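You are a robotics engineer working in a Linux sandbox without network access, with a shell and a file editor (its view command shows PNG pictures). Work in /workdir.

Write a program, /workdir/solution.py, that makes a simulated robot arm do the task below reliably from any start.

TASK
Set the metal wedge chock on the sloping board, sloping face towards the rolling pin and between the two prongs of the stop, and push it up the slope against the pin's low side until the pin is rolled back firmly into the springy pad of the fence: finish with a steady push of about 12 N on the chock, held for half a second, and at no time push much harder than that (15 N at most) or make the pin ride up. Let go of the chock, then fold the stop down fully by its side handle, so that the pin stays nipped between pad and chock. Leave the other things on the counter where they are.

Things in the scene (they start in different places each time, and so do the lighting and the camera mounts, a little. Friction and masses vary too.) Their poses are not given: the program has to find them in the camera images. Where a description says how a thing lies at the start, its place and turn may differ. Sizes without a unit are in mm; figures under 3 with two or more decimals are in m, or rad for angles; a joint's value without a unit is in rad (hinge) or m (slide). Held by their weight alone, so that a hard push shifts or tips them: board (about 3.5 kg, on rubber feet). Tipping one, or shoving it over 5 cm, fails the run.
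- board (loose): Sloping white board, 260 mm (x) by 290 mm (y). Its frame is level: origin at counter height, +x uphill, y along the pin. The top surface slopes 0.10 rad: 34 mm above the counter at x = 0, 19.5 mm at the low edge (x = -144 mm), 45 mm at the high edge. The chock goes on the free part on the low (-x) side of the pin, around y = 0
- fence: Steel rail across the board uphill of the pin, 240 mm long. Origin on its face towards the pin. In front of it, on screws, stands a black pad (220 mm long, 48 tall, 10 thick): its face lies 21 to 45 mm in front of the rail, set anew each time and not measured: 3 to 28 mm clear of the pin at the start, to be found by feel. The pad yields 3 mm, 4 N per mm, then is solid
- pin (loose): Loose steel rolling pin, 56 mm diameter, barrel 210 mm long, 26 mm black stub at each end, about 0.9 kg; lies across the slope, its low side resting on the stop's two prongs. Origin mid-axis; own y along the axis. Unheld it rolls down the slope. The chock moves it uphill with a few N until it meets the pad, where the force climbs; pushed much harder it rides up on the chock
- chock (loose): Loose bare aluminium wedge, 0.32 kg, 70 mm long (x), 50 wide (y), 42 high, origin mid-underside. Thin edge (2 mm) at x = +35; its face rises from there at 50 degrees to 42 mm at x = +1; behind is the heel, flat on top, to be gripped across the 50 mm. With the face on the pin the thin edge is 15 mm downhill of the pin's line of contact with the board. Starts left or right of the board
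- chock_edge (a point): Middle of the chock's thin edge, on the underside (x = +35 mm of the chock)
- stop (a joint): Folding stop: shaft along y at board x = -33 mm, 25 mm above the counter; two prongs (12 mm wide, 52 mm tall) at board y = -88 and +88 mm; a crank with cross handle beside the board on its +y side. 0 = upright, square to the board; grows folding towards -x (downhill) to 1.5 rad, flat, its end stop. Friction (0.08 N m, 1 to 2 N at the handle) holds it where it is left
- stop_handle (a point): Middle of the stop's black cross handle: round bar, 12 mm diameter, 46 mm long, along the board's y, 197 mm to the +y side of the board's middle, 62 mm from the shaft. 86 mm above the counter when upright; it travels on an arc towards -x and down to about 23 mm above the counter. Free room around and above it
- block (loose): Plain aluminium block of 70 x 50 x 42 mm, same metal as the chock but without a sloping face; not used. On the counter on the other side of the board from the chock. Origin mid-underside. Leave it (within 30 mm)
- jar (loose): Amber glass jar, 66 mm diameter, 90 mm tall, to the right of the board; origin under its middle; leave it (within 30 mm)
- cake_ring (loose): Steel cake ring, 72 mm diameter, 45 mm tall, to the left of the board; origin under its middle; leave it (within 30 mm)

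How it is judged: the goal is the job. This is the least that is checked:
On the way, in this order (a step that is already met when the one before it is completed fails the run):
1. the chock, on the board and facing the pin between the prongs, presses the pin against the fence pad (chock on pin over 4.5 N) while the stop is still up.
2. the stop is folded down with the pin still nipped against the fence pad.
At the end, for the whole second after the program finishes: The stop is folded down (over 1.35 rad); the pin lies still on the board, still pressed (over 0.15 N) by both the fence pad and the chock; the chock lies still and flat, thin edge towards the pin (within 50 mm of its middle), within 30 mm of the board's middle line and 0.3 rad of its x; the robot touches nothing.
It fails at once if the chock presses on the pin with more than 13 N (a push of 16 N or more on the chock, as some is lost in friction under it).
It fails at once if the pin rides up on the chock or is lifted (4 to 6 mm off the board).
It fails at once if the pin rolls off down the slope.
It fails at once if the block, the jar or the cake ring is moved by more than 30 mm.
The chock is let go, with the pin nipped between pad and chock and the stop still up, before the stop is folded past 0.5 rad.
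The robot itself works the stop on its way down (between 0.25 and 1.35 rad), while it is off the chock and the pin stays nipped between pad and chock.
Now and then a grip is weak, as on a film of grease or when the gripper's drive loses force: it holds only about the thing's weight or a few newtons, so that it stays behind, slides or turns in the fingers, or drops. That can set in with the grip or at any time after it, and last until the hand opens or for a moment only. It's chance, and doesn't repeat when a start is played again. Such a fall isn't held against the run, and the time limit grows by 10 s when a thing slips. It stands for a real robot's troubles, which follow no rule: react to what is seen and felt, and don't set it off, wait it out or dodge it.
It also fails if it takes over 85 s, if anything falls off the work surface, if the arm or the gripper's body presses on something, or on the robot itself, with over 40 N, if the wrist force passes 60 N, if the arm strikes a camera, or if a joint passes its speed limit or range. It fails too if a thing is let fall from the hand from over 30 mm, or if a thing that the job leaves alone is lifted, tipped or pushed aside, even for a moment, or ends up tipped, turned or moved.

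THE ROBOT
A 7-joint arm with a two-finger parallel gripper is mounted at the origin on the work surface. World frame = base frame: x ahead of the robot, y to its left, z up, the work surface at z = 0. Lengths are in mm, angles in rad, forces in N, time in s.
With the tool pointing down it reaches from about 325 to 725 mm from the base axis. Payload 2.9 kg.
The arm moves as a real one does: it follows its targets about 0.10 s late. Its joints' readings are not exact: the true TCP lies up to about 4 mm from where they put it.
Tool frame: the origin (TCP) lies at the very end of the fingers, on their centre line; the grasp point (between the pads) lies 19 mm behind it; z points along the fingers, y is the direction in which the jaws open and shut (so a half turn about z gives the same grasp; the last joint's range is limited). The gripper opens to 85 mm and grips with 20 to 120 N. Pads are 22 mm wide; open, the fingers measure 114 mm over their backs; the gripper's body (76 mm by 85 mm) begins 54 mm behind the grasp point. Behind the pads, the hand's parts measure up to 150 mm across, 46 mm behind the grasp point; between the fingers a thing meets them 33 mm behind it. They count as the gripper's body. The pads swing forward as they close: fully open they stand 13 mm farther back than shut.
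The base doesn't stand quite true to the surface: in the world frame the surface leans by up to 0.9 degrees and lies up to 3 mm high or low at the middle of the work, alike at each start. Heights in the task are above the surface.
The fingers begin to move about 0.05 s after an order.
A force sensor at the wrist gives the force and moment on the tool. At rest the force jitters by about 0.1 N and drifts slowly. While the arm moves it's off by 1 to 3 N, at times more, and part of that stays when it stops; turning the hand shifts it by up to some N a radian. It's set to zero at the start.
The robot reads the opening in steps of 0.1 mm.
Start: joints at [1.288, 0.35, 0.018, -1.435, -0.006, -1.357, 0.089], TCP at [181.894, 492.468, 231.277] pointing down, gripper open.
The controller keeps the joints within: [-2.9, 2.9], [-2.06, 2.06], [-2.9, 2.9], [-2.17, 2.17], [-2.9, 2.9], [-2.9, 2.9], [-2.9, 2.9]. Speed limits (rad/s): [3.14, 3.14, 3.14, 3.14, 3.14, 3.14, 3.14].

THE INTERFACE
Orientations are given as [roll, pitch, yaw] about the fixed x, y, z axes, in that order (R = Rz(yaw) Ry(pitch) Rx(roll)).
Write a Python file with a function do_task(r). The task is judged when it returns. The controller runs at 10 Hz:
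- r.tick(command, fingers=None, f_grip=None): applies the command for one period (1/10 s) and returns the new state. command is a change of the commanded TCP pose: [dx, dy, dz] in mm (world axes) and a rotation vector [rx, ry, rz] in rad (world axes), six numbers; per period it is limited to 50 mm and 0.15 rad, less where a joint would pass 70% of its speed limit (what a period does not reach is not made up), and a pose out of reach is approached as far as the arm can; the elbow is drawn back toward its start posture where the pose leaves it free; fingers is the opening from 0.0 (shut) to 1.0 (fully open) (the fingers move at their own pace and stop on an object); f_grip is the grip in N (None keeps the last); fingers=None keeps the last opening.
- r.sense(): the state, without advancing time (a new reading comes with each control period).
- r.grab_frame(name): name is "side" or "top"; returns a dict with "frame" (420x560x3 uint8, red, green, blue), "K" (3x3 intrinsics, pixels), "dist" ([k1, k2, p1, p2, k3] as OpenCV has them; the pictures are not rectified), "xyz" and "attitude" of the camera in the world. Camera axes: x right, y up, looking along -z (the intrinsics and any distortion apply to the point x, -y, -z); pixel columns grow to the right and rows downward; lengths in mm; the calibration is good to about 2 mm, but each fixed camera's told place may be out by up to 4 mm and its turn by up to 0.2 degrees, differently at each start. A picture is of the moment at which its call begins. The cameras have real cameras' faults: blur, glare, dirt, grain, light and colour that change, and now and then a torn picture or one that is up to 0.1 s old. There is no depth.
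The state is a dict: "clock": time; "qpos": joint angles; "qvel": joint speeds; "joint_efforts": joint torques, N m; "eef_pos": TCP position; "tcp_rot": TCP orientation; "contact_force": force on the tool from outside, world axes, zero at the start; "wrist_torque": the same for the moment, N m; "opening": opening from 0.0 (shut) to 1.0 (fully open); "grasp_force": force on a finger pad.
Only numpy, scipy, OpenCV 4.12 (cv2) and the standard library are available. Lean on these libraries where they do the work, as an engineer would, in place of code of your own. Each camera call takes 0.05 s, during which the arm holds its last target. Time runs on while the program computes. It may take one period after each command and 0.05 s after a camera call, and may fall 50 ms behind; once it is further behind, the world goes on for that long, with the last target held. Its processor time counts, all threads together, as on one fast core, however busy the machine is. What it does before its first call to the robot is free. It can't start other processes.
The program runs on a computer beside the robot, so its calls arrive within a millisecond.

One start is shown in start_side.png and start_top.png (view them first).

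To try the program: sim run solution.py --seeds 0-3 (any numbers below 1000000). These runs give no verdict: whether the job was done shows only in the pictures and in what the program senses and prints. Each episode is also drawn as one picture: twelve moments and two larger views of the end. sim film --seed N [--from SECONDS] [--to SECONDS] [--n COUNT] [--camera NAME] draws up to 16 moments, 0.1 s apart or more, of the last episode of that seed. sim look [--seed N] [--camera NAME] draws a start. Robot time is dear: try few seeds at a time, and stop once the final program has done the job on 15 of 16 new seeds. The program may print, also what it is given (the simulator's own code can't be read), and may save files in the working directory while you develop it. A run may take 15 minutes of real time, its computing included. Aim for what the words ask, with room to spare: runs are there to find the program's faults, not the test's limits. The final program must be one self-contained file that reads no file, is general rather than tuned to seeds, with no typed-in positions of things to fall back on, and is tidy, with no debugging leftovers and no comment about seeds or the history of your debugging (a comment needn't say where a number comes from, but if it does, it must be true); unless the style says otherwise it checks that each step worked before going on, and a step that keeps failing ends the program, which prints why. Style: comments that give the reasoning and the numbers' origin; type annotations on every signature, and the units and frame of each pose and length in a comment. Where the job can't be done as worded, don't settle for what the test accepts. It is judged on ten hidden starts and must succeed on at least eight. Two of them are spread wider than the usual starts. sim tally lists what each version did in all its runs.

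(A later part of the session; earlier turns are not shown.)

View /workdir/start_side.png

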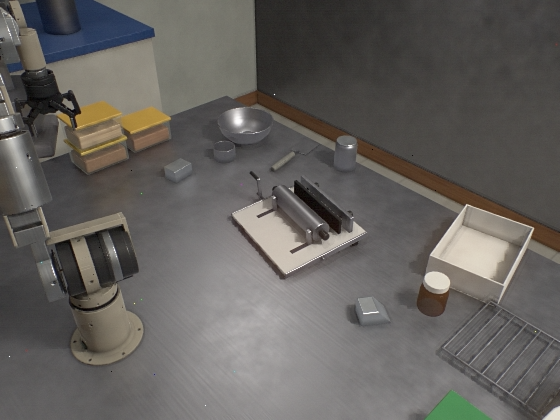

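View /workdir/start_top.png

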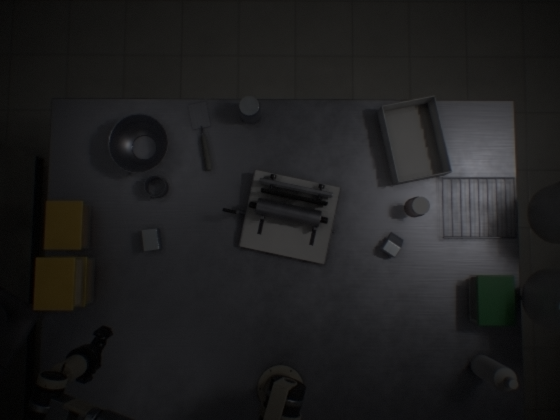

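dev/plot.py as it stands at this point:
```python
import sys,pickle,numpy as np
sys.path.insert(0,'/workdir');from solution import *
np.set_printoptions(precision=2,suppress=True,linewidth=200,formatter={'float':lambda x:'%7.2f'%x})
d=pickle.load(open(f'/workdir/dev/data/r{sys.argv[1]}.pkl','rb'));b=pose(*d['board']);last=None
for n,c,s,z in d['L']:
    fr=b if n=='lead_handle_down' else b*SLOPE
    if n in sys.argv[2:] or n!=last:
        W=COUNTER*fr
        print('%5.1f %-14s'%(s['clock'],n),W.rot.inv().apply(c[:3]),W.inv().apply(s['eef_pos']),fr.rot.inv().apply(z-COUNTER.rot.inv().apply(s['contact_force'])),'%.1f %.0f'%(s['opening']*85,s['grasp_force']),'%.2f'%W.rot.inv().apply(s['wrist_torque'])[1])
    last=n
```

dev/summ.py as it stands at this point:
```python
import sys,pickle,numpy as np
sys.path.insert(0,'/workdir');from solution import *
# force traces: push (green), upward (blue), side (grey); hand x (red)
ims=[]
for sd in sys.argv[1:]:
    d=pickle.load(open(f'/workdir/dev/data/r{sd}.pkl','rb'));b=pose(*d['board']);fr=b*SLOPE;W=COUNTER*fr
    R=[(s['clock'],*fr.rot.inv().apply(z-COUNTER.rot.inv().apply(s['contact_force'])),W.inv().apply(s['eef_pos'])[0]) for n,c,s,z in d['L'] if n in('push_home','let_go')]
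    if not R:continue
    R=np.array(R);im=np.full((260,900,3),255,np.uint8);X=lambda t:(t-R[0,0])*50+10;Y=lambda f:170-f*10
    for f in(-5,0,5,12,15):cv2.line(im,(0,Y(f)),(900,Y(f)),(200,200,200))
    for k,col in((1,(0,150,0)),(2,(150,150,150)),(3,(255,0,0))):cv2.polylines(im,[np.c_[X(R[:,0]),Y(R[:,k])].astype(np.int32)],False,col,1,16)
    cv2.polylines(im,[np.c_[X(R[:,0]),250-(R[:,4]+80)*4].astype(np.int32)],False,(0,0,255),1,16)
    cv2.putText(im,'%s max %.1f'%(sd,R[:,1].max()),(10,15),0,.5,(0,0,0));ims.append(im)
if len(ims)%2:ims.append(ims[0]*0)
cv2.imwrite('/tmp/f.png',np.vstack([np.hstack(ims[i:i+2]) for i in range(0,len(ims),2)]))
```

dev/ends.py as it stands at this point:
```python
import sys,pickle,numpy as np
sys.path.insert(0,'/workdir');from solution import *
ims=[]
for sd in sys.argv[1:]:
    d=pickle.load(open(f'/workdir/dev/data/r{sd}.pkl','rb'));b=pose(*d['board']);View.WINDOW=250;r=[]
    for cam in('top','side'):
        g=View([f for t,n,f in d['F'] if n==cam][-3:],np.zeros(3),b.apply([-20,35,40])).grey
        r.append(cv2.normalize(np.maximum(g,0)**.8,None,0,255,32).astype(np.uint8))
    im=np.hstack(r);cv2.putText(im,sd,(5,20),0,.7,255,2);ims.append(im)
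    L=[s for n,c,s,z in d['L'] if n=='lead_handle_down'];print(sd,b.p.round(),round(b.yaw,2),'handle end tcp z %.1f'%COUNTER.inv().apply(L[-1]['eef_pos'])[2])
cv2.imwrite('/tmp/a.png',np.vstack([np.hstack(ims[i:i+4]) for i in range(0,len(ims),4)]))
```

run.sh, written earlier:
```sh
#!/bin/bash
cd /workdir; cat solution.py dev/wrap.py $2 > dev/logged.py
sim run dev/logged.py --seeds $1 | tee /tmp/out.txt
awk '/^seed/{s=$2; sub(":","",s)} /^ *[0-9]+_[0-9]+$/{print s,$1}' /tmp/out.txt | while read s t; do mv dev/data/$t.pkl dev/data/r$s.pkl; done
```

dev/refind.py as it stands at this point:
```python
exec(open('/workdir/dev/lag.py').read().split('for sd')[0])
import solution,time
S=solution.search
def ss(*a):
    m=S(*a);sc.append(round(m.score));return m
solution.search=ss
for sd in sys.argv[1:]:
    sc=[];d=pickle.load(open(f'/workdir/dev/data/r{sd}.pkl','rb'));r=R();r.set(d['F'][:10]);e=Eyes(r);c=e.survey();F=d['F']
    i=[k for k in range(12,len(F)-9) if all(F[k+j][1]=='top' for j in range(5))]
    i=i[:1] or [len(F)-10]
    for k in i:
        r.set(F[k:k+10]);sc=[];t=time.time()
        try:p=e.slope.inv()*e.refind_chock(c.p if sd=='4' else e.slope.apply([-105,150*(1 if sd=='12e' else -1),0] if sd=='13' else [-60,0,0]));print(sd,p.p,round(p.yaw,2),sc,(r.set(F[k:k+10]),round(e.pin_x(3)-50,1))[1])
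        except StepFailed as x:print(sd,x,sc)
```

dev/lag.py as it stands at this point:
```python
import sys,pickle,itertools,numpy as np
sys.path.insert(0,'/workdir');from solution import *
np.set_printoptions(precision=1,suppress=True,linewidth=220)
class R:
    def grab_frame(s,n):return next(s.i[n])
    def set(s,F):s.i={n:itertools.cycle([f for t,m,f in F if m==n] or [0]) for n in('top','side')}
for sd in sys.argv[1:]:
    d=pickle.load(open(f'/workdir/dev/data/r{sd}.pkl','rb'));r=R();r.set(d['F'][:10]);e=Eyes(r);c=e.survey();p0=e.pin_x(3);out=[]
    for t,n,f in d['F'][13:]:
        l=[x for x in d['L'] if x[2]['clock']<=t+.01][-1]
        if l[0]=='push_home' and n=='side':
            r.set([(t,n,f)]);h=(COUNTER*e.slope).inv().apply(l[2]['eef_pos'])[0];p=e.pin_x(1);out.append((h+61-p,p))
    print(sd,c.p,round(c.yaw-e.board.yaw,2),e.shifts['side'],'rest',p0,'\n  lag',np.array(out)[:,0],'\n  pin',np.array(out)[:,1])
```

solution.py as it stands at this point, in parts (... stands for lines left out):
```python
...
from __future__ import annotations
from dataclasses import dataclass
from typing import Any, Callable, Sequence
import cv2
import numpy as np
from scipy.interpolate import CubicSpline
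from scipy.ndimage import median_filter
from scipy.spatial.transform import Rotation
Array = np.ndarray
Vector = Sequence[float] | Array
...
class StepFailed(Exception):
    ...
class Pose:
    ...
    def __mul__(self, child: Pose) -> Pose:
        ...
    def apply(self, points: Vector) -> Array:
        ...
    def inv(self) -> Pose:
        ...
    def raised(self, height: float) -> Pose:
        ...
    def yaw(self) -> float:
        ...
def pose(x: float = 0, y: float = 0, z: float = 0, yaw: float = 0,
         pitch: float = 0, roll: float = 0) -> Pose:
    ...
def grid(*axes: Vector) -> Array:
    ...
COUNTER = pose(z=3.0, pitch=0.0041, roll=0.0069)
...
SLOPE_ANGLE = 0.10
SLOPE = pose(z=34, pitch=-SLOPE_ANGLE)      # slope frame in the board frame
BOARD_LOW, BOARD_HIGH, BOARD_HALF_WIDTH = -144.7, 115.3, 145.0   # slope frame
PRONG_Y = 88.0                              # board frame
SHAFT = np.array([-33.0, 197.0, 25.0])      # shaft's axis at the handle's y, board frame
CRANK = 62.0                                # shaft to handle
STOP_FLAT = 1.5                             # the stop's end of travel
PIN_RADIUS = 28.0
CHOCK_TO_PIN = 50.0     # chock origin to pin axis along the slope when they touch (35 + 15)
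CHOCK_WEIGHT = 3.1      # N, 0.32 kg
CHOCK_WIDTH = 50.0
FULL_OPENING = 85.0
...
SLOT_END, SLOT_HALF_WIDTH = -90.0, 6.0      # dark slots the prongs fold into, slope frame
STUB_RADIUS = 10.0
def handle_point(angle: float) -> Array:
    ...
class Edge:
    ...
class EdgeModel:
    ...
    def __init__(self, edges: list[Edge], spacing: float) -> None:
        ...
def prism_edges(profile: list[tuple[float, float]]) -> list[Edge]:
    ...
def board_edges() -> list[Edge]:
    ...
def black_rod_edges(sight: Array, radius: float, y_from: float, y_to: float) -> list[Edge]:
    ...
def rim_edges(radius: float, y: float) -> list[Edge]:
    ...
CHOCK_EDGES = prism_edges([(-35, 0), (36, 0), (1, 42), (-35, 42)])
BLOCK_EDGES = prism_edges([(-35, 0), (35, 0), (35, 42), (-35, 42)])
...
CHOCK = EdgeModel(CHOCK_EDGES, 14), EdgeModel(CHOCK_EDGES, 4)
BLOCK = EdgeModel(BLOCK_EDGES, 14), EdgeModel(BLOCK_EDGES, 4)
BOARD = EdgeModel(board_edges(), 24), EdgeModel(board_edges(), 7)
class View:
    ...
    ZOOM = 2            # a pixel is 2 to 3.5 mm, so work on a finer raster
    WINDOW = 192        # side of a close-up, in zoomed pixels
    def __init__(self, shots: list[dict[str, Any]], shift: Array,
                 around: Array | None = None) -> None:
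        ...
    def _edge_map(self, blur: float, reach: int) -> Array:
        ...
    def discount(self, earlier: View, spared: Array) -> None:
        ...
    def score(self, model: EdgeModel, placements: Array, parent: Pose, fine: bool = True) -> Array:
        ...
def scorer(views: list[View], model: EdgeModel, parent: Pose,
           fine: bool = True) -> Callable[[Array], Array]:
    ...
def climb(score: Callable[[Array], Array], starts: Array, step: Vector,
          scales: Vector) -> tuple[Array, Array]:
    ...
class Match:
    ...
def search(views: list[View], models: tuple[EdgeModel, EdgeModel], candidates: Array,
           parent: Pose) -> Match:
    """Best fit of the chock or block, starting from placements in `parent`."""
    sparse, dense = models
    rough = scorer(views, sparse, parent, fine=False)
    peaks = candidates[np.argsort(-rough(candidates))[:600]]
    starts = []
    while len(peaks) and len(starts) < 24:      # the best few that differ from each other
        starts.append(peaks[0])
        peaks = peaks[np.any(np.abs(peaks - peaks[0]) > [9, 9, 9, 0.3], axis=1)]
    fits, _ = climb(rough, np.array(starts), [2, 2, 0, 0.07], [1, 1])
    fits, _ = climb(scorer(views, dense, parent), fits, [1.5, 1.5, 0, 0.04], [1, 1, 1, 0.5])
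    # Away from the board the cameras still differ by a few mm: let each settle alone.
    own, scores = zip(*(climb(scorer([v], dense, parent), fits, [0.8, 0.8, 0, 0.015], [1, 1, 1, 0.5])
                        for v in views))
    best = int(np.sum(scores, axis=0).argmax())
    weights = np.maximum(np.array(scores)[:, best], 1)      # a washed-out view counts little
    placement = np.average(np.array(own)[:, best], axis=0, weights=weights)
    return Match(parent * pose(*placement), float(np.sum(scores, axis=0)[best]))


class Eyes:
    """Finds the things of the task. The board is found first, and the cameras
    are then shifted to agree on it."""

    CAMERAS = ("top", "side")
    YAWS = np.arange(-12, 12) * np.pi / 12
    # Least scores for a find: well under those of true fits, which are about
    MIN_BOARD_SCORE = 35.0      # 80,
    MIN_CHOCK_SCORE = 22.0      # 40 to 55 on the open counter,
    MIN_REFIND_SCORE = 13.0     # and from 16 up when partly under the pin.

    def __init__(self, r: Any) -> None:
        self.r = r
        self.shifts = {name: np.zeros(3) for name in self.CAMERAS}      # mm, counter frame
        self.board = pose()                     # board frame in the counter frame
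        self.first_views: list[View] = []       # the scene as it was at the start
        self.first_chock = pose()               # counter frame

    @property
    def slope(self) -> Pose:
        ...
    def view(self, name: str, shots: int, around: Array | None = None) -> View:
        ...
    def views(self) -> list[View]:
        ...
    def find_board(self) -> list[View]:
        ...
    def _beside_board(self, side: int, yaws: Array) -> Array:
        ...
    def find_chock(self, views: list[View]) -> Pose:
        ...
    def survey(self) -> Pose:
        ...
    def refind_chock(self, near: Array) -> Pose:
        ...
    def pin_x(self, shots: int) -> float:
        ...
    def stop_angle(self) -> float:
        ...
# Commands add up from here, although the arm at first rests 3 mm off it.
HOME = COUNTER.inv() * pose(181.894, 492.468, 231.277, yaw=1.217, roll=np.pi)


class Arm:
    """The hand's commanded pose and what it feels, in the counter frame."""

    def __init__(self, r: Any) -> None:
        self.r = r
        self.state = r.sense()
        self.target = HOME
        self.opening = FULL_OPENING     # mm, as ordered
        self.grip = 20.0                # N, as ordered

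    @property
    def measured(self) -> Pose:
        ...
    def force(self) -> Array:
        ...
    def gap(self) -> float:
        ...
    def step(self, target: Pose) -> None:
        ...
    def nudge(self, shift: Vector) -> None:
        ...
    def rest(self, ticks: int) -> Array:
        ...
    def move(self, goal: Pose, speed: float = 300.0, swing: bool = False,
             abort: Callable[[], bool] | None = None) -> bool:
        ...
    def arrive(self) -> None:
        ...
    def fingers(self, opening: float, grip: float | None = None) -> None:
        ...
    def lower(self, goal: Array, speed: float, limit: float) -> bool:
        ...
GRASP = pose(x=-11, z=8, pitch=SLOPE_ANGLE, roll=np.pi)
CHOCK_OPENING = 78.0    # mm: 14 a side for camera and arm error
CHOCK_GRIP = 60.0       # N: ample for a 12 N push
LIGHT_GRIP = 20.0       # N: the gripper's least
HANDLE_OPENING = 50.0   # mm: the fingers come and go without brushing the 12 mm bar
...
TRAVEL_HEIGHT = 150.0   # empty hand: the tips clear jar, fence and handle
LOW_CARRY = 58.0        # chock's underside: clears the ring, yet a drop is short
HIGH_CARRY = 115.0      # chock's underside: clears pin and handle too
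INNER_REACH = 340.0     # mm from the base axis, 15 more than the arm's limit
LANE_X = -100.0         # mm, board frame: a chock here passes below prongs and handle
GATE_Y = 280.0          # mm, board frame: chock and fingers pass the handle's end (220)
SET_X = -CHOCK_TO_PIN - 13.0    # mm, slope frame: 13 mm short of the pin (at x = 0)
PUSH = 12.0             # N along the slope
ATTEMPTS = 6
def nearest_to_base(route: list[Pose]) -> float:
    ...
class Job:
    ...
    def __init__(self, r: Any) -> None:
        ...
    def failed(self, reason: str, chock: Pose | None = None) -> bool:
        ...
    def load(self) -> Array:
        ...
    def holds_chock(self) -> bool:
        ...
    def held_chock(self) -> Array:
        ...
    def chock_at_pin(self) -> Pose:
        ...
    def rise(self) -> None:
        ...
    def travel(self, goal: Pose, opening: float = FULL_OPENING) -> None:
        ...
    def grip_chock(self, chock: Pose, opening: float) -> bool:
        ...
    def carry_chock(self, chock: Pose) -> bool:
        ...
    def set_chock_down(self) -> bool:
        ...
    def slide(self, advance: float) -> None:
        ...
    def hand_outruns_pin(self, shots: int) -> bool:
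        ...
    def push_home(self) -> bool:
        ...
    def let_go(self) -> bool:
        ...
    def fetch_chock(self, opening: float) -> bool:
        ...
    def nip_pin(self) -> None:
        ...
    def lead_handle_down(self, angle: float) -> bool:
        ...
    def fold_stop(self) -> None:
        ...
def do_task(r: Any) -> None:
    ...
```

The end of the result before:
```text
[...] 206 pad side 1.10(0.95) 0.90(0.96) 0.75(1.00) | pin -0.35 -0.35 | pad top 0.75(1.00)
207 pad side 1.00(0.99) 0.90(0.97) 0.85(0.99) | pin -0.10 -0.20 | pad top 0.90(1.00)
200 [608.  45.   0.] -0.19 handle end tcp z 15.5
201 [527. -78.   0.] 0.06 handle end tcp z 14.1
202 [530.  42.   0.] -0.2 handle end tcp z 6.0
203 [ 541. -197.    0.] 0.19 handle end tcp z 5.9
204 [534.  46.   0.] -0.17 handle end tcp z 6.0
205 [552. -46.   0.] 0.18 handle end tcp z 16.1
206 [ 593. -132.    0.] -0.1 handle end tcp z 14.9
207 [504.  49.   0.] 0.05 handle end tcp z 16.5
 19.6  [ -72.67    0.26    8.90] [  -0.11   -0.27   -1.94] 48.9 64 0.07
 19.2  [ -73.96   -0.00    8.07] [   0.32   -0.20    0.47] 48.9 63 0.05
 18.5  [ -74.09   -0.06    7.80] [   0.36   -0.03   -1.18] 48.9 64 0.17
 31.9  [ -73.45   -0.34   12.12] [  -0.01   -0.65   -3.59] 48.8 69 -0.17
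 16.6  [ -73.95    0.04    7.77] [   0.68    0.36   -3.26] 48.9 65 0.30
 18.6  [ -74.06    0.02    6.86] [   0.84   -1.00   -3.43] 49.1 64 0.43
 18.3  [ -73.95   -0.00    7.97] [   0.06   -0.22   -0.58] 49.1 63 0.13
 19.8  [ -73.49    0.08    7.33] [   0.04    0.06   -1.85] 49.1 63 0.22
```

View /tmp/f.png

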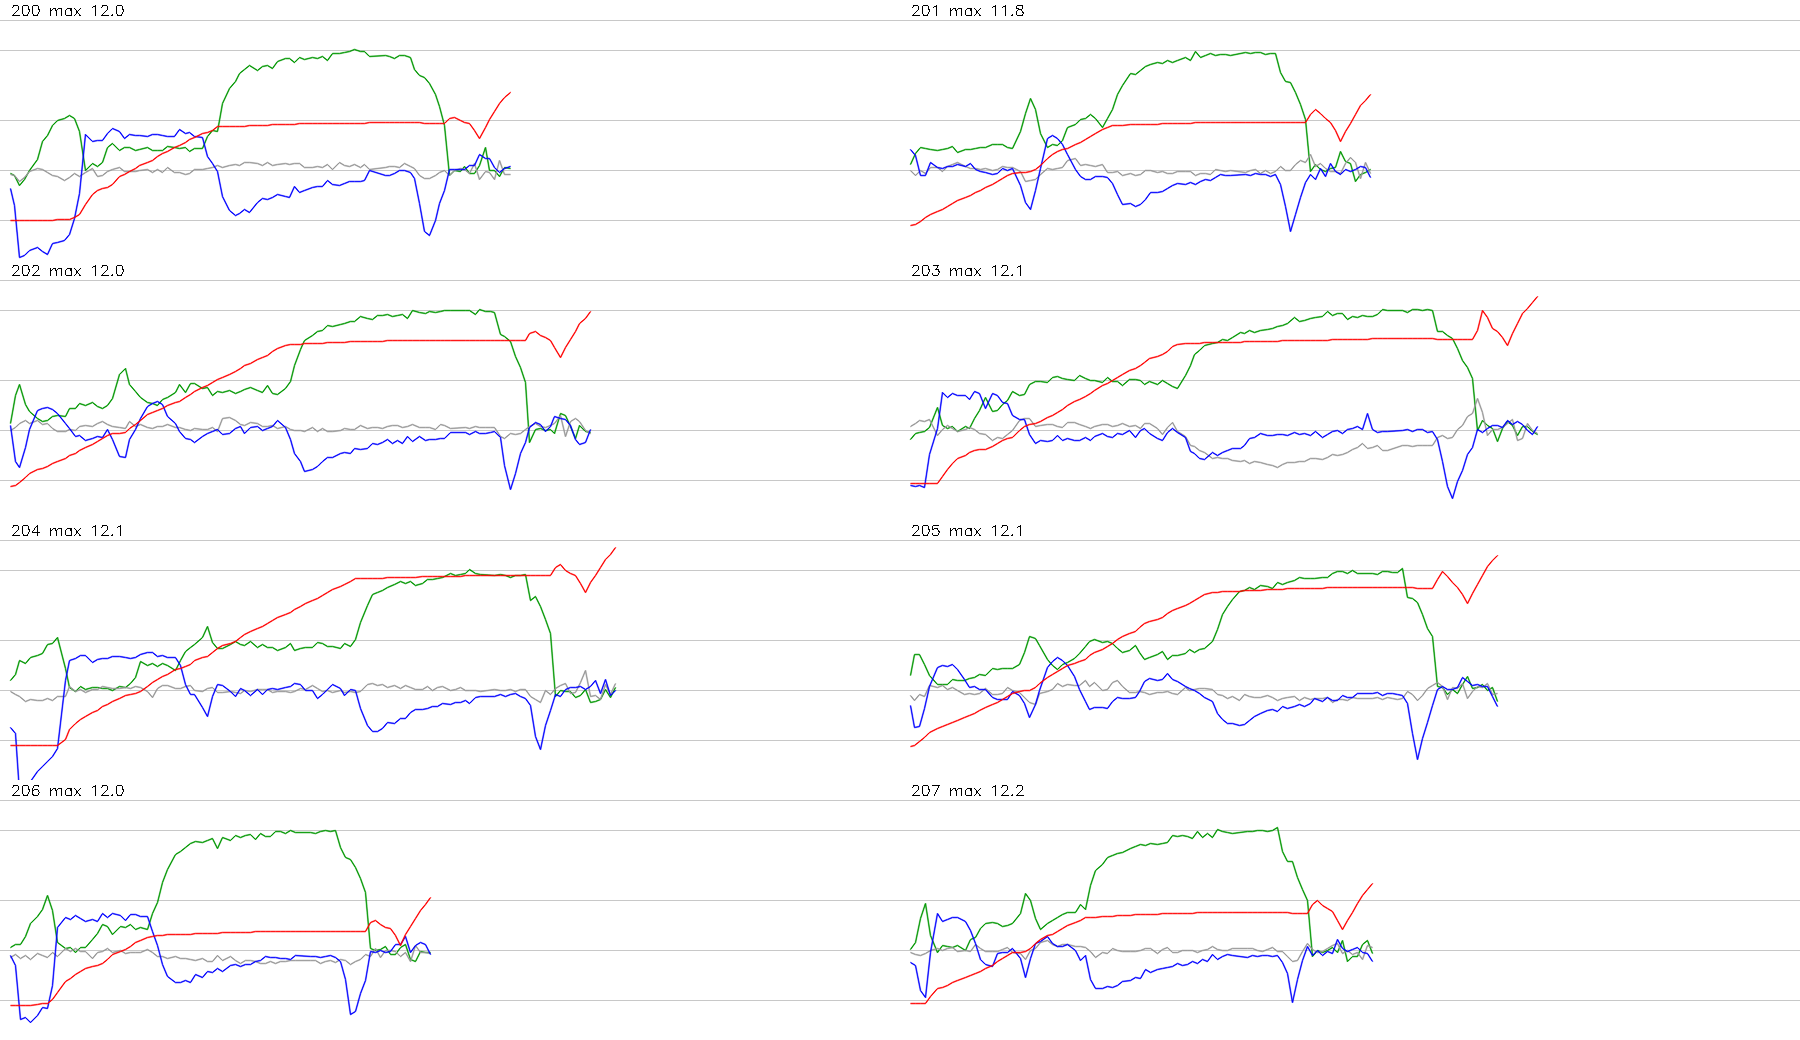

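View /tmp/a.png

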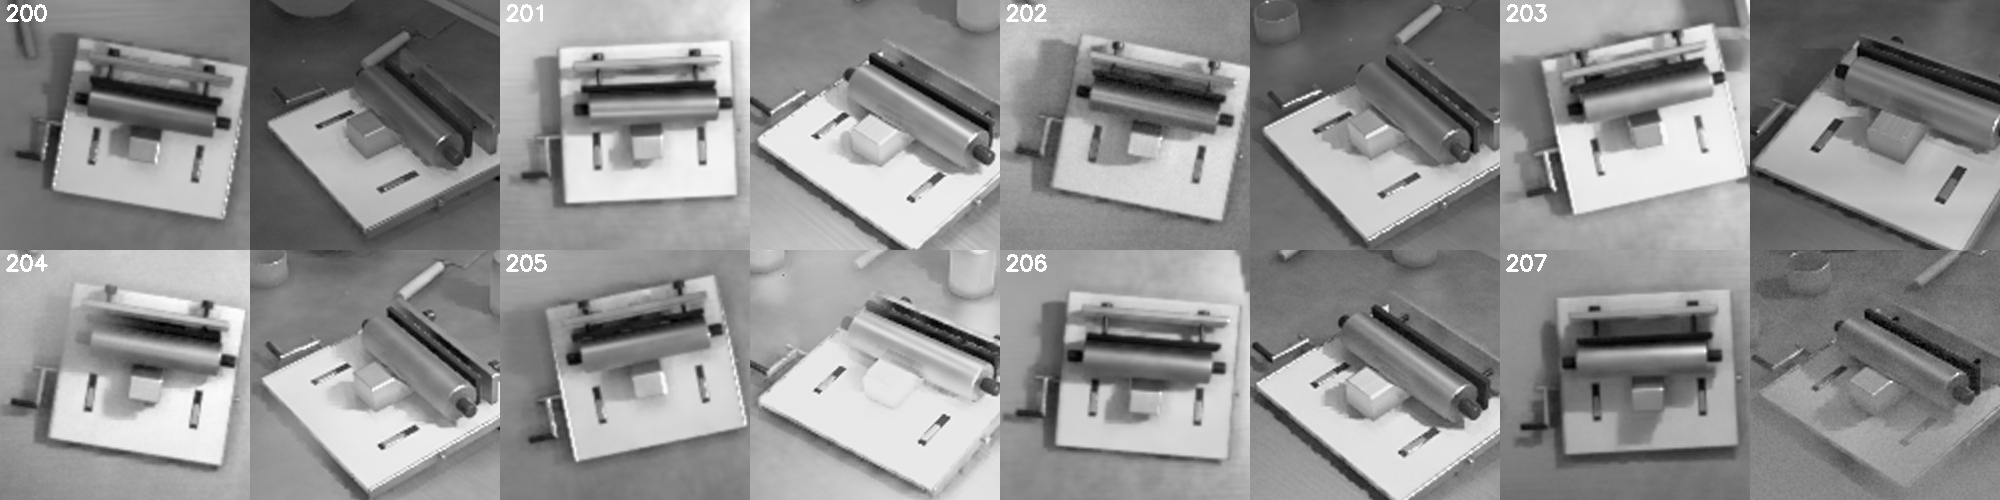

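```bash
cd /workdir; for s in 202 204 205; do python3 dev/plot.py $s lead_handle_down | grep lead | tail -52 | awk 'NR%4==0||NR>47'| cut -c1-6,49-; echo; done; python3 - <<'E'
exec(open('/workdir/dev/lag.py').read().split('for sd')[0])
for sd in range(200,208):
    d=pickle.load(open(f'/workdir/dev/data/r{sd}.pkl','rb'));r=R();r.set(d['F'][:10]);e=Eyes(r);e.survey();a=e.stop_angle();p=e.pin_x(3);r.set(d['F'][-10:]);print(sd,'%.2f %.2f'%(a,e.stop_angle()),p)
E
```

```text
 36.8  [ -64.58  195.86   66.65] [  -0.91    0.81   -3.07] 11.0 20 -0.65
 37.2  [ -73.65  195.91   61.17] [  -1.58    1.55   -2.06] 11.0 20 -0.69
 37.6  [ -81.12  195.95   54.64] [  -1.45    1.25   -2.72] 11.0 20 -0.66
 38.0  [ -86.93  195.97   48.37] [  -2.47    1.47   -1.99] 11.0 20 -0.75
 38.4  [ -92.35  195.97   39.02] [  -1.06    0.81   -2.61] 11.0 20 -0.53
 38.8  [ -96.14  195.93   28.63] [  -0.56    0.72   -2.88] 11.0 21 -0.48
 39.2  [ -97.57  195.89   22.55] [  -0.12    0.57   -2.93] 11.0 21 -0.48
 39.6  [ -98.10  195.83   19.68] [  -1.96   -1.38   -2.01] 11.0 21 -0.68
 40.0  [ -98.47  195.77   16.65] [  -1.31   -1.60   -3.16] 11.0 21 -0.60
 40.4  [ -98.69  195.75   13.72] [  -0.47   -1.56   -3.20] 11.0 21 -0.51
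 40.8  [ -98.84  195.75   10.58] [   0.09   -1.44   -3.00] 11.0 21 -0.43
 41.2  [ -98.82  195.75    7.63] [   0.65   -0.62   -3.48] 11.0 21 -0.32
 41.3  [ -98.81  195.76    6.83] [   0.54   -0.86   -2.70] 11.0 21 -0.30
 41.4  [ -98.80  195.76    6.23] [   1.21   -0.48   -5.11] 11.0 22 -0.18
 41.5  [ -98.78  195.76    6.09] [   1.81   -0.08   -9.75] 11.0 22 -0.08
 41.6  [ -98.78  195.75    5.97] [   2.09    0.42  -13.59] 11.0 22 -0.07

 35.5  [ -66.67  195.71   66.32] [  -3.67    0.61   -3.06] 11.1 20 -0.75
 35.9  [ -75.61  195.71   60.65] [  -2.64    1.61   -2.31] 11.0 20 -0.68
 36.3  [ -83.00  195.71   53.95] [  -1.83    1.67   -2.12] 11.0 20 -0.62
 36.7  [ -88.29  195.72   47.92] [  -2.99    1.55   -2.05] 11.0 20 -0.73
 37.1  [ -93.94  195.68   37.65] [  -1.36    3.06   -2.99] 11.0 20 -0.49
 37.5  [ -97.46  195.60   27.55] [  -1.98    1.40   -2.88] 11.0 20 -0.39
 37.9  [ -98.50  195.58   23.06] [  -1.80    1.98   -3.05] 11.0 21 -0.48
 38.3  [ -99.01  195.57   20.16] [  -1.72    2.11   -3.76] 11.0 21 -0.54
 38.7  [ -99.41  195.51   17.42] [  -2.57   -0.40   -3.65] 11.0 21 -0.66
 39.1  [ -99.76  195.43   14.29] [  -3.89   -1.54   -2.73] 11.0 21 -0.76
 39.5  [ -99.95  195.41   11.15] [  -3.01   -2.42   -3.60] 11.0 21 -0.76
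 39.9  [ -99.96  195.40    8.05] [  -2.67   -0.81   -3.72] 11.0 21 -0.60
 40.0  [ -99.94  195.39    7.24] [  -1.79   -0.90   -3.52] 11.0 21 -0.43
 40.1  [ -99.91  195.39    6.54] [  -1.14   -0.47   -2.79] 11.0 21 -0.36
 40.2  [ -99.85  195.41    6.08] [   0.18    0.85   -8.01] 11.0 22 -0.11
 40.3  [ -99.85  195.40    5.96] [   0.46    0.82  -11.76] 11.0 22 -0.13

 35.4  [ -42.83  196.97   72.20] [  -1.12   -0.45    0.36] 49.9 0 -0.01
 35.8  [ -43.81  196.82   71.41] [  -4.06   -0.93    0.16] 14.4 1 -0.33
 36.2  [ -44.11  196.85   71.38] [  -0.65   -0.30    0.97] 11.0 21 0.04
 36.6  [ -54.07  196.80   69.58] [  -4.59   -0.09    1.47] 11.0 20 -0.87
 37.0  [ -63.65  196.80   66.24] [  -5.99   -0.85    2.08] 11.0 20 -1.03
 37.4  [ -72.37  196.83   61.14] [  -4.01   -0.23   -2.43] 11.0 20 -0.66
 37.8  [ -80.05  196.82   54.61] [  -3.82   -1.07   -1.79] 11.0 20 -0.74
 38.2  [ -85.73  196.81   48.00] [  -6.34   -0.97   -1.29] 11.0 20 -1.01
 38.6  [ -89.72  196.81   41.39] [  -4.97   -0.44   -2.09] 11.0 19 -0.97
 39.0  [ -94.15  196.78   29.55] [  -6.12   -0.53   -2.40] 11.0 20 -1.15
 39.4  [ -95.35  196.76   21.58] [  -6.63   -0.72   -3.35] 11.0 20 -1.18
 39.8  [ -95.46  196.75   18.61] [  -6.19   -0.51   -3.34] 11.0 20 -1.14
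 39.9  [ -95.47  196.75   17.88] [  -6.01   -0.75   -3.49] 11.0 20 -1.14
 40.0  [ -95.46  196.75   17.14] [  -6.12   -0.39   -3.56] 11.0 20 -1.14
 40.1  [ -95.44  196.75   16.41] [  -5.98   -0.43   -3.77] 11.0 20 -1.14
 40.2  [ -95.44  196.74   16.06] [  -4.46   -1.29   -9.88] 11.0 20 -0.79

200 0.00 1.44 1.06
201 -0.06 1.38 3.18
202 0.00 1.48 0.75
203 -0.02 1.48 1.3199999999999998
204 0.02 1.50 1.19
205 -0.04 1.40 4.5
206 -0.02 1.46 0.44
207 0.02 1.52 -0.25
```

```bash
cd /workdir; python3 - <<'E'
s=open('solution.py').read()
a=s.index("    # Least scores for a find");b=s.index("    def __init__(self, r: Any) -> None:\n        self.r = r\n        self.shifts")
s=s[:a]+'''    # Least scores for a find, set under those that true fits were seen to reach.
    MIN_BOARD_SCORE = 35.0      # true fits: over 70
    MIN_CHOCK_SCORE = 22.0      # on the open counter: about 40 and up
    MIN_REFIND_SCORE = 13.0     # partly under the pin: 16 and up

'''+s[b:]
open('solution.py','w').write(s)
E
dev/run.sh 208-215 | grep -v 'drawn\|printed\|_[0-9]*$'; S=$(seq 208 215); python3 dev/course.py $S; python3 dev/summ.py $S; python3 dev/ends.py $S
```

View /tmp/f.png

View /tmp/a.png

```text
seed 208: ran (43.18 s, 1.43 s of it while the program computed)
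  peaks (forces smoothed over 0.04 s; joint_speed as a share of its limit): {'wrist_N': 12.52, 'joint_speed': 0.32}
    Done: the pin is nipped and the stop is folded.
seed 209: ran (46.38 s, 1.18 s of it while the program computed)
  peaks (forces smoothed over 0.04 s; joint_speed as a share of its limit): {'wrist_N': 14.61, 'joint_speed': 0.28}
    Done: the pin is nipped and the stop is folded.
seed 210: ran (44.73 s, 1.48 s of it while the program computed)
  peaks (forces smoothed over 0.04 s; joint_speed as a share of its limit): {'wrist_N': 12.26, 'joint_speed': 0.27}
    Done: the pin is nipped and the stop is folded.
seed 211: ran (41.93 s, 1.48 s of it while the program computed)
  peaks (forces smoothed over 0.04 s; joint_speed as a share of its limit): {'wrist_N': 14.55, 'joint_speed': 0.43}
    Done: the pin is nipped and the stop is folded.
seed 212: ran (44.81 s, 1.36 s of it while the program computed)
  peaks (forces smoothed over 0.04 s; joint_speed as a share of its limit): {'wrist_N': 15.11, 'joint_speed': 0.41}
    Done: the pin is nipped and the stop is folded.
seed 213: ran (41.81 s, 1.41 s of it while the program computed)
  peaks (forces smoothed over 0.04 s; joint_speed as a share of its limit): {'wrist_N': 13.8, 'joint_speed': 0.36}
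    Done: the pin is nipped and the stop is folded.
seed 214: ran (47.83 s, 1.48 s of it while the program computed)
  peaks (forces smoothed over 0.04 s; joint_speed as a share of its limit): {'wrist_N': 14.13, 'joint_speed': 0.38}
    Done: the pin is nipped and the stop is folded.
seed 215: ran (45.89 s, 1.59 s of it while the program computed)
  peaks (forces smoothed over 0.04 s; joint_speed as a share of its limit): {'wrist_N': 16.59, 'joint_speed': 0.4}
    Done: the pin is nipped and the stop is folded.
8 run
208 pad side 0.65(0.99) 0.50(1.00) 0.55(1.00) | pin -0.20 -0.30 | pad top 0.45(0.99)
209 pad side 2.25(0.30) 1.30(0.59) 2.10(0.34) | pin 0.30 -0.15 | pad top 0.00(1.00)
210 pad side 1.25(0.99) 1.00(1.00) 0.95(1.00) | pin -0.20 -0.25 | pad top 0.90(1.00)
211 pad side 0.80(1.00) 0.60(1.00) 0.70(1.00) | pin -0.20 -0.20 | pad top 0.85(1.00)
212 pad side 1.05(0.99) 0.90(0.98) 0.90(0.99) | pin -0.15 -0.25 | pad top -0.40(0.99)
213 pad side 0.65(0.97) 0.80(0.87) 0.60(0.93) | pin -0.15 -0.15 | pad top 0.75(1.00)
214 pad side 0.60(0.99) 0.60(0.95) 0.55(0.95) | pin -0.60 -0.50 | pad top 0.00(1.00)
215 pad side 0.80(1.00) 0.40(0.99) 0.55(1.00) | pin -0.20 -0.25 | pad top -0.05(1.00)
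208 [575.  98.   0.] 0.03 handle end tcp z 6.2
209 [551.  37.   0.] -0.3 handle end tcp z 10.1
210 [548.  37.   0.] -0.17 handle end tcp z 12.4
211 [533. -77.   0.] 0.24 handle end tcp z 16.5
212 [588. -65.   0.] 0.18 handle end tcp z 16.3
213 [565. -44.   0.] 0.02 handle end tcp z 16.9
214 [557. 103.   0.] 0.17 handle end tcp z 6.0
215 [567.  23.   0.] 0.18 handle end tcp z 14.4
```

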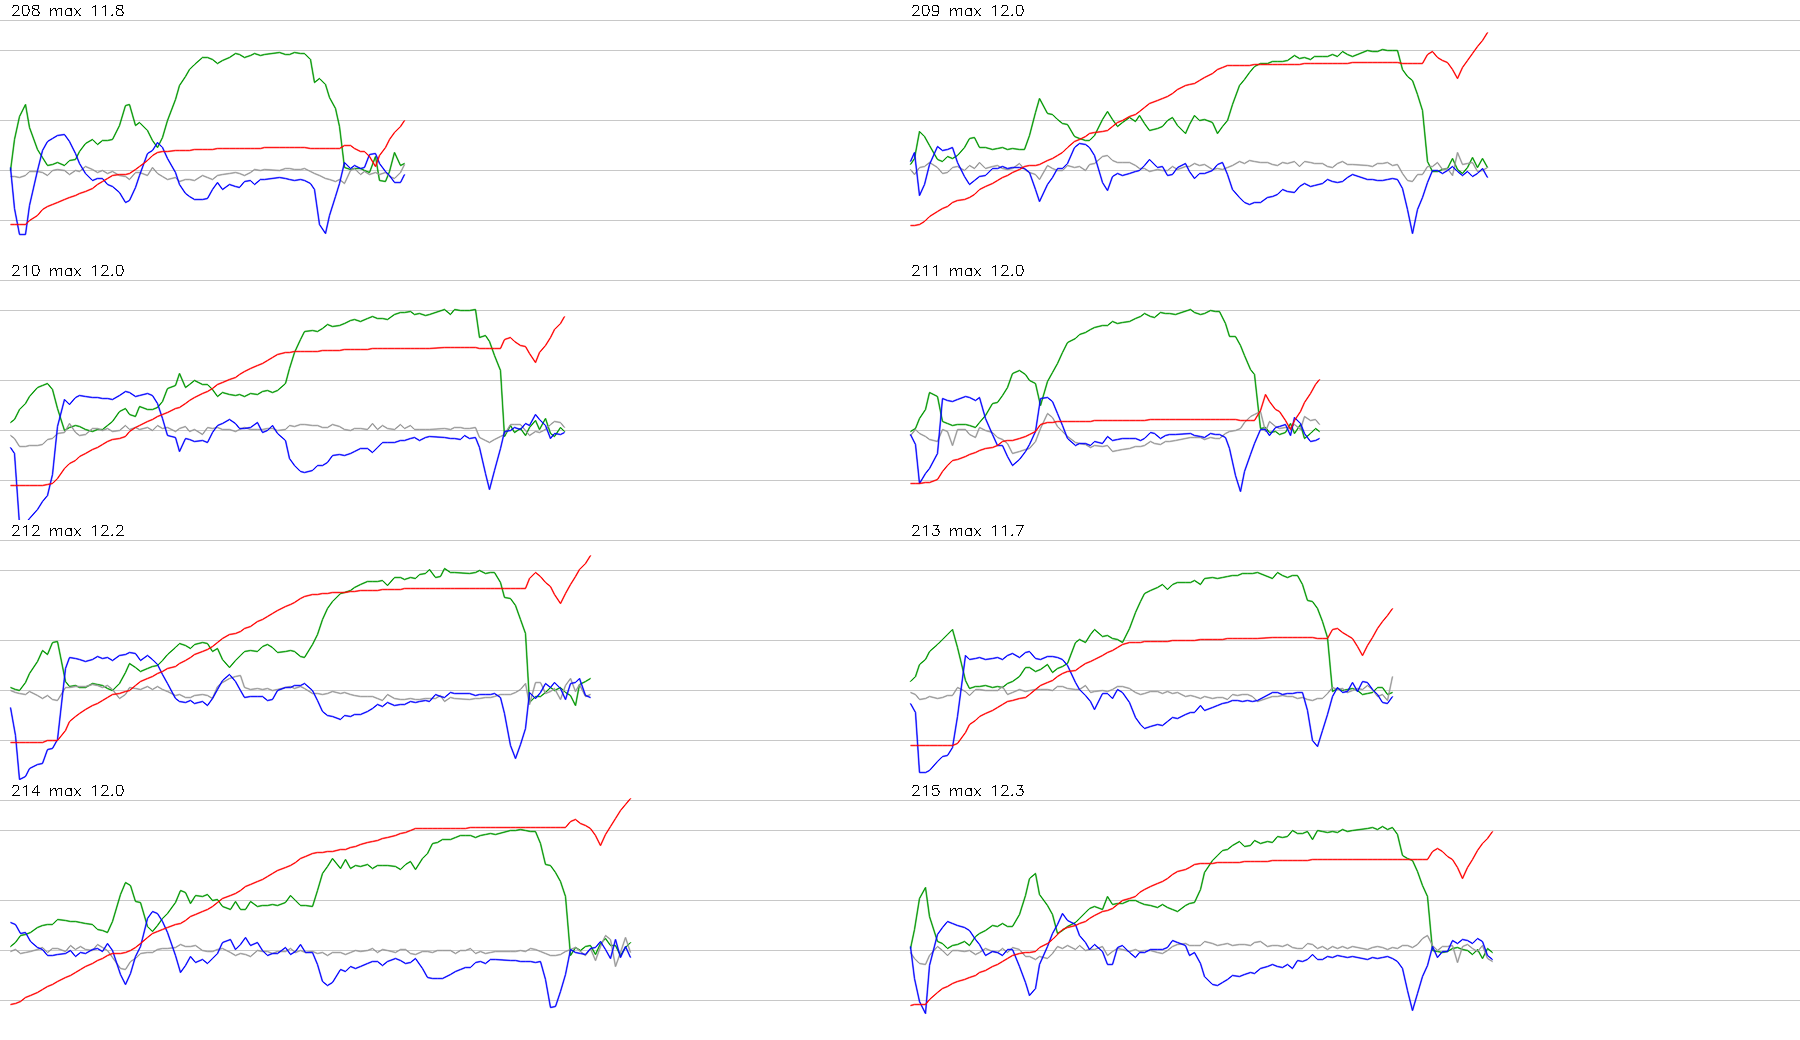

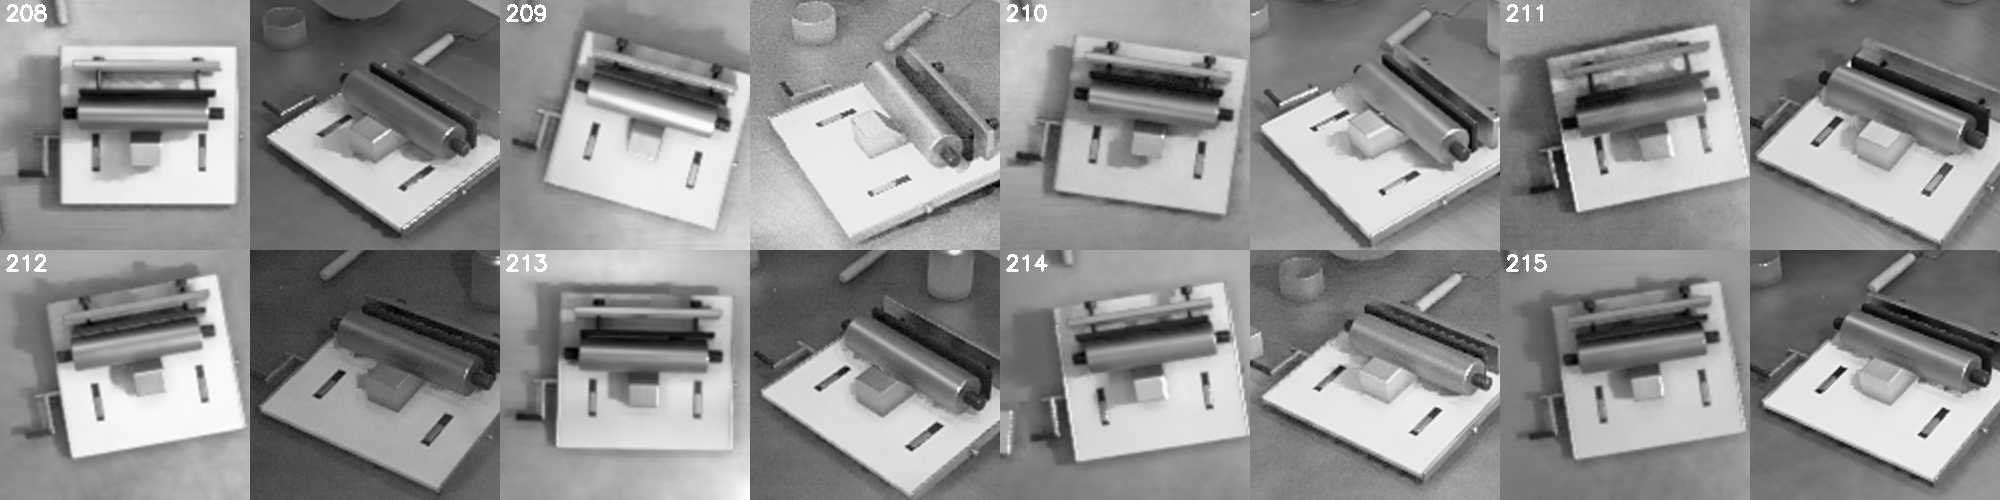

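```bash
cd /workdir; python3 - <<'E'
exec(open('/workdir/dev/lag.py').read().split('for sd')[0])
ims=[]
for sd in range(200,216):
    d=pickle.load(open(f'/workdir/dev/data/r{sd}.pkl','rb'));r=R();r.set(d['F'][:10]);e=Eyes(r);e.survey();a=e.stop_angle();r.set(d['F'][-10:]);print(sd,'%.2f>%.2f'%(a,e.stop_angle()),end=' | ')
    S=[f['frame'].mean(2) for t,n,f in d['F'] if n=='side'];a,b=np.median(S[:5],0),np.median(S[-5:],0);b*=a.mean()/b.mean()
    ims.append(np.clip(128+(b-a)*250/a.mean(),0,255).astype(np.uint8)[90:380,90:520])
cv2.imwrite('/tmp/a.png',np.vstack([np.hstack(ims[i:i+4]) for i in range(0,16,4)]))
E
echo; sim run solution.py --seeds 216; grep -n "print(\|seed\|open(" solution.py; python3 - <<'E'
import ast
t=ast.parse(open('/workdir/solution.py').read())
print([n.name for n in ast.walk(t) if isinstance(n,ast.FunctionDef) and (n.returns is None or any(a.annotation is None and a.arg!='self' for a in n.args.args))])
E
sim tally | tail -20
```

View /tmp/a.png

```text
200 0.00>1.44 | 201 -0.06>1.38 | 202 0.00>1.48 | 203 -0.02>1.48 | 204 0.02>1.50 | 205 -0.04>1.40 | 206 -0.02>1.46 | 207 0.02>1.52 | 208 0.00>1.48 | 209 -0.02>1.42 | 210 0.02>1.46 | 211 -0.04>1.44 | 212 -0.04>1.44 | 213 -0.04>1.40 | 214 -0.02>1.48 | 215 -0.06>1.40 | 
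seed 216: ran (43.39 s, 1.19 s of it while the program computed)
  peaks (forces smoothed over 0.04 s; joint_speed as a share of its limit): {'wrist_N': 15.25, 'joint_speed': 0.37}
  printed:
    Done: the pin is nipped and the stop is folded.
seed 216 drawn, picture: /workdir/pics/film_76_216.png
1 run
383:                print(f"Looking again: {failure}.")
593:        print(f"{self.arm.state['clock']:.1f} s: {reason}.")
827:        print(f"Stopped: {failure}.")
829:        print("Done: the pin is nipped and the stop is folded.")
[]
versions 1-8: 39 runs
version 9, dev/logged.py: 1 runs, on seeds 8; peak wrist force 18 N, highest fall 0 mm, largest shift of a thing to be left alone 0 mm
version 10, dev/logged.py: 2 runs, on seeds 12-13; peak wrist force 12 N, highest fall 2 mm, largest shift of a thing to be left alone 0 mm
version 11, dev/logged.py: 1 runs, on seeds 12; peak wrist force 14 N, highest fall 0 mm, largest shift of a thing to be left alone 0 mm
version 12, dev/logged.py: 2 runs, on seeds 9,11; peak wrist force 13 N, highest fall 0 mm, largest shift of a thing to be left alone 0 mm
version 13, dev/logged.py: 8 runs, on seeds 100-107; peak wrist force 17 N, highest fall 0 mm, largest shift of a thing to be left alone 0 mm
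version 14, dev/logged.py: 2 runs, on seeds 102,107; peak wrist force 0 N, highest fall 0 mm, largest shift of a thing to be left alone 0 mm
version 15, dev/logged.py: 1 runs, on seeds 8; peak wrist force 0 N, highest fall 0 mm, largest shift of a thing to be left alone 0 mm
version 16, dev/logged.py: 2 runs, on seeds 102,107; peak wrist force 14 N, highest fall 0 mm, largest shift of a thing to be left alone 0 mm
version 17, dev/logged.py: 1 runs, on seeds 8; peak wrist force 19 N, highest fall 0 mm, largest shift of a thing to be left alone 0 mm
version 18, dev/logged.py: 8 runs, on seeds 200-207; peak wrist force 17 N, highest fall 15 mm, largest shift of a thing to be left alone 0 mm
version 19, dev/logged.py: 8 runs, on seeds 208-215; peak wrist force 17 N, highest fall 0 mm, largest shift of a thing to be left alone 0 mm
version 20, solution.py as it stands: 1 runs, on seeds 216; peak wrist force 15 N, highest fall 0 mm, largest shift of a thing to be left alone 0 mm
```

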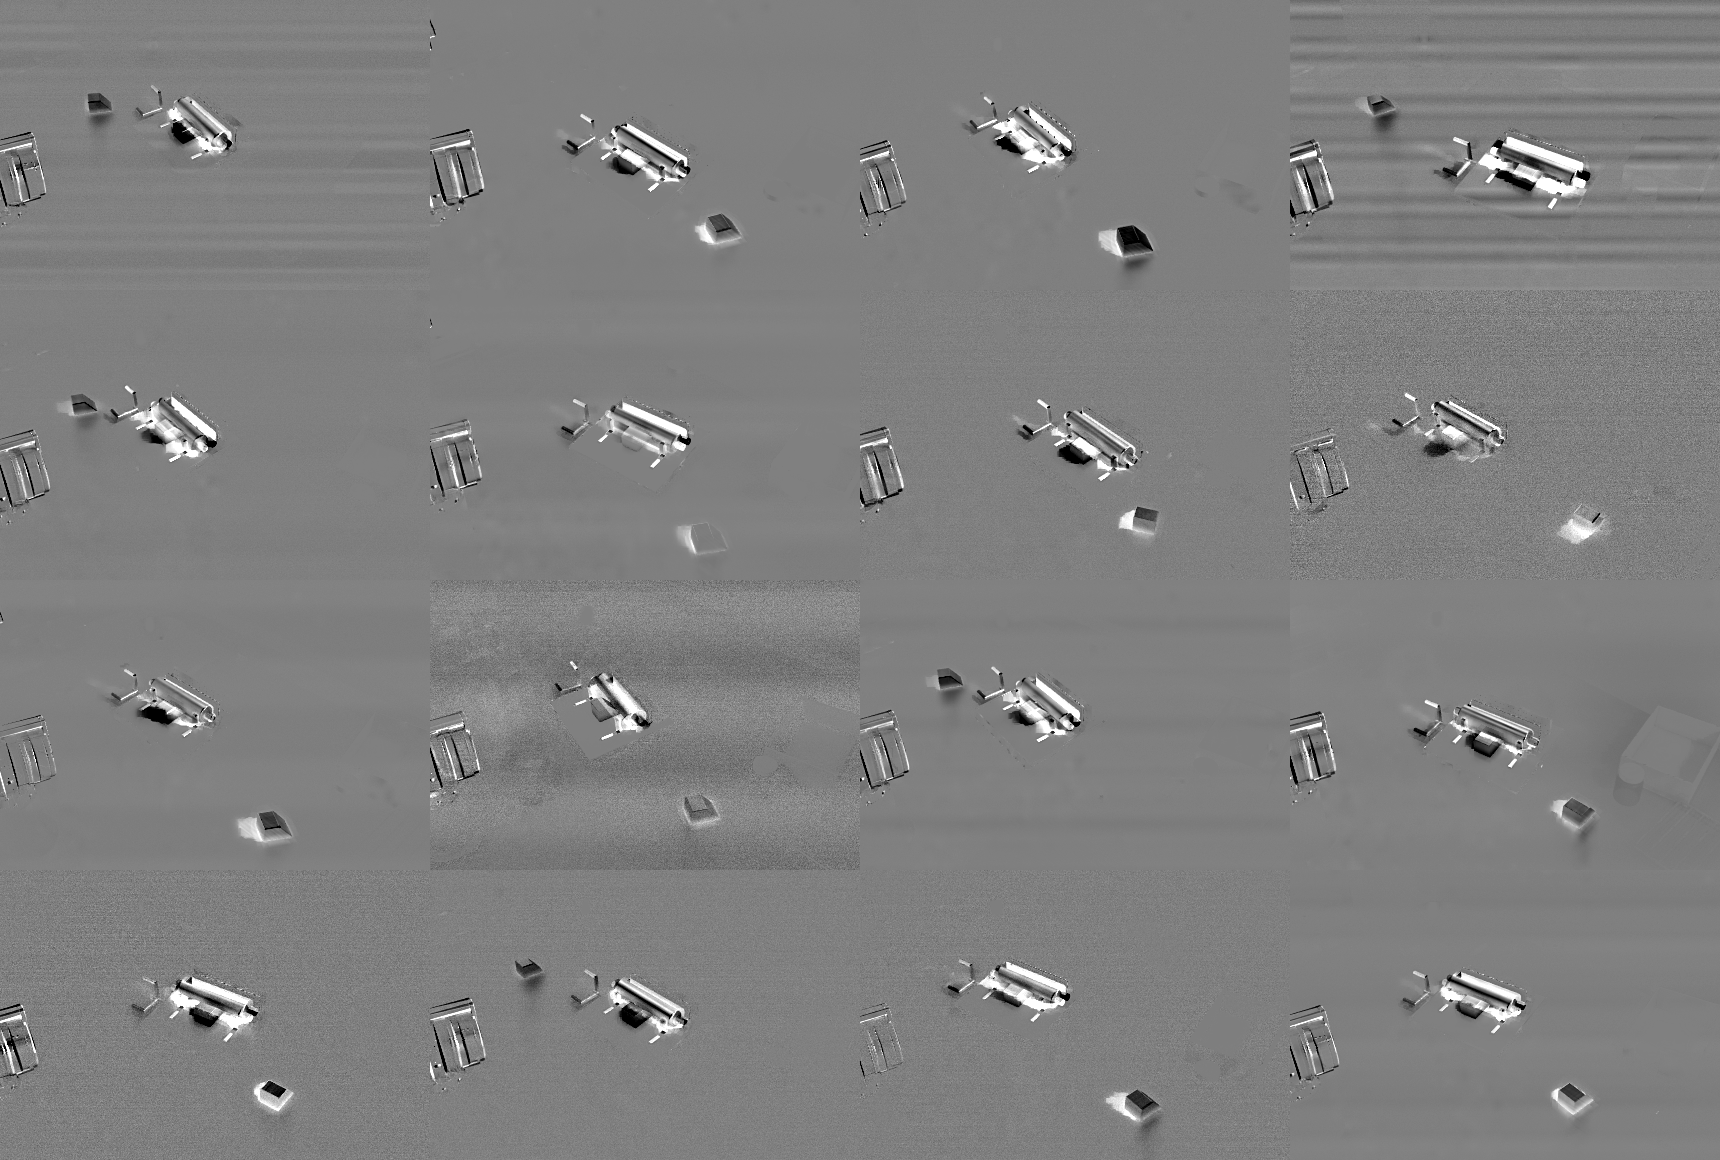

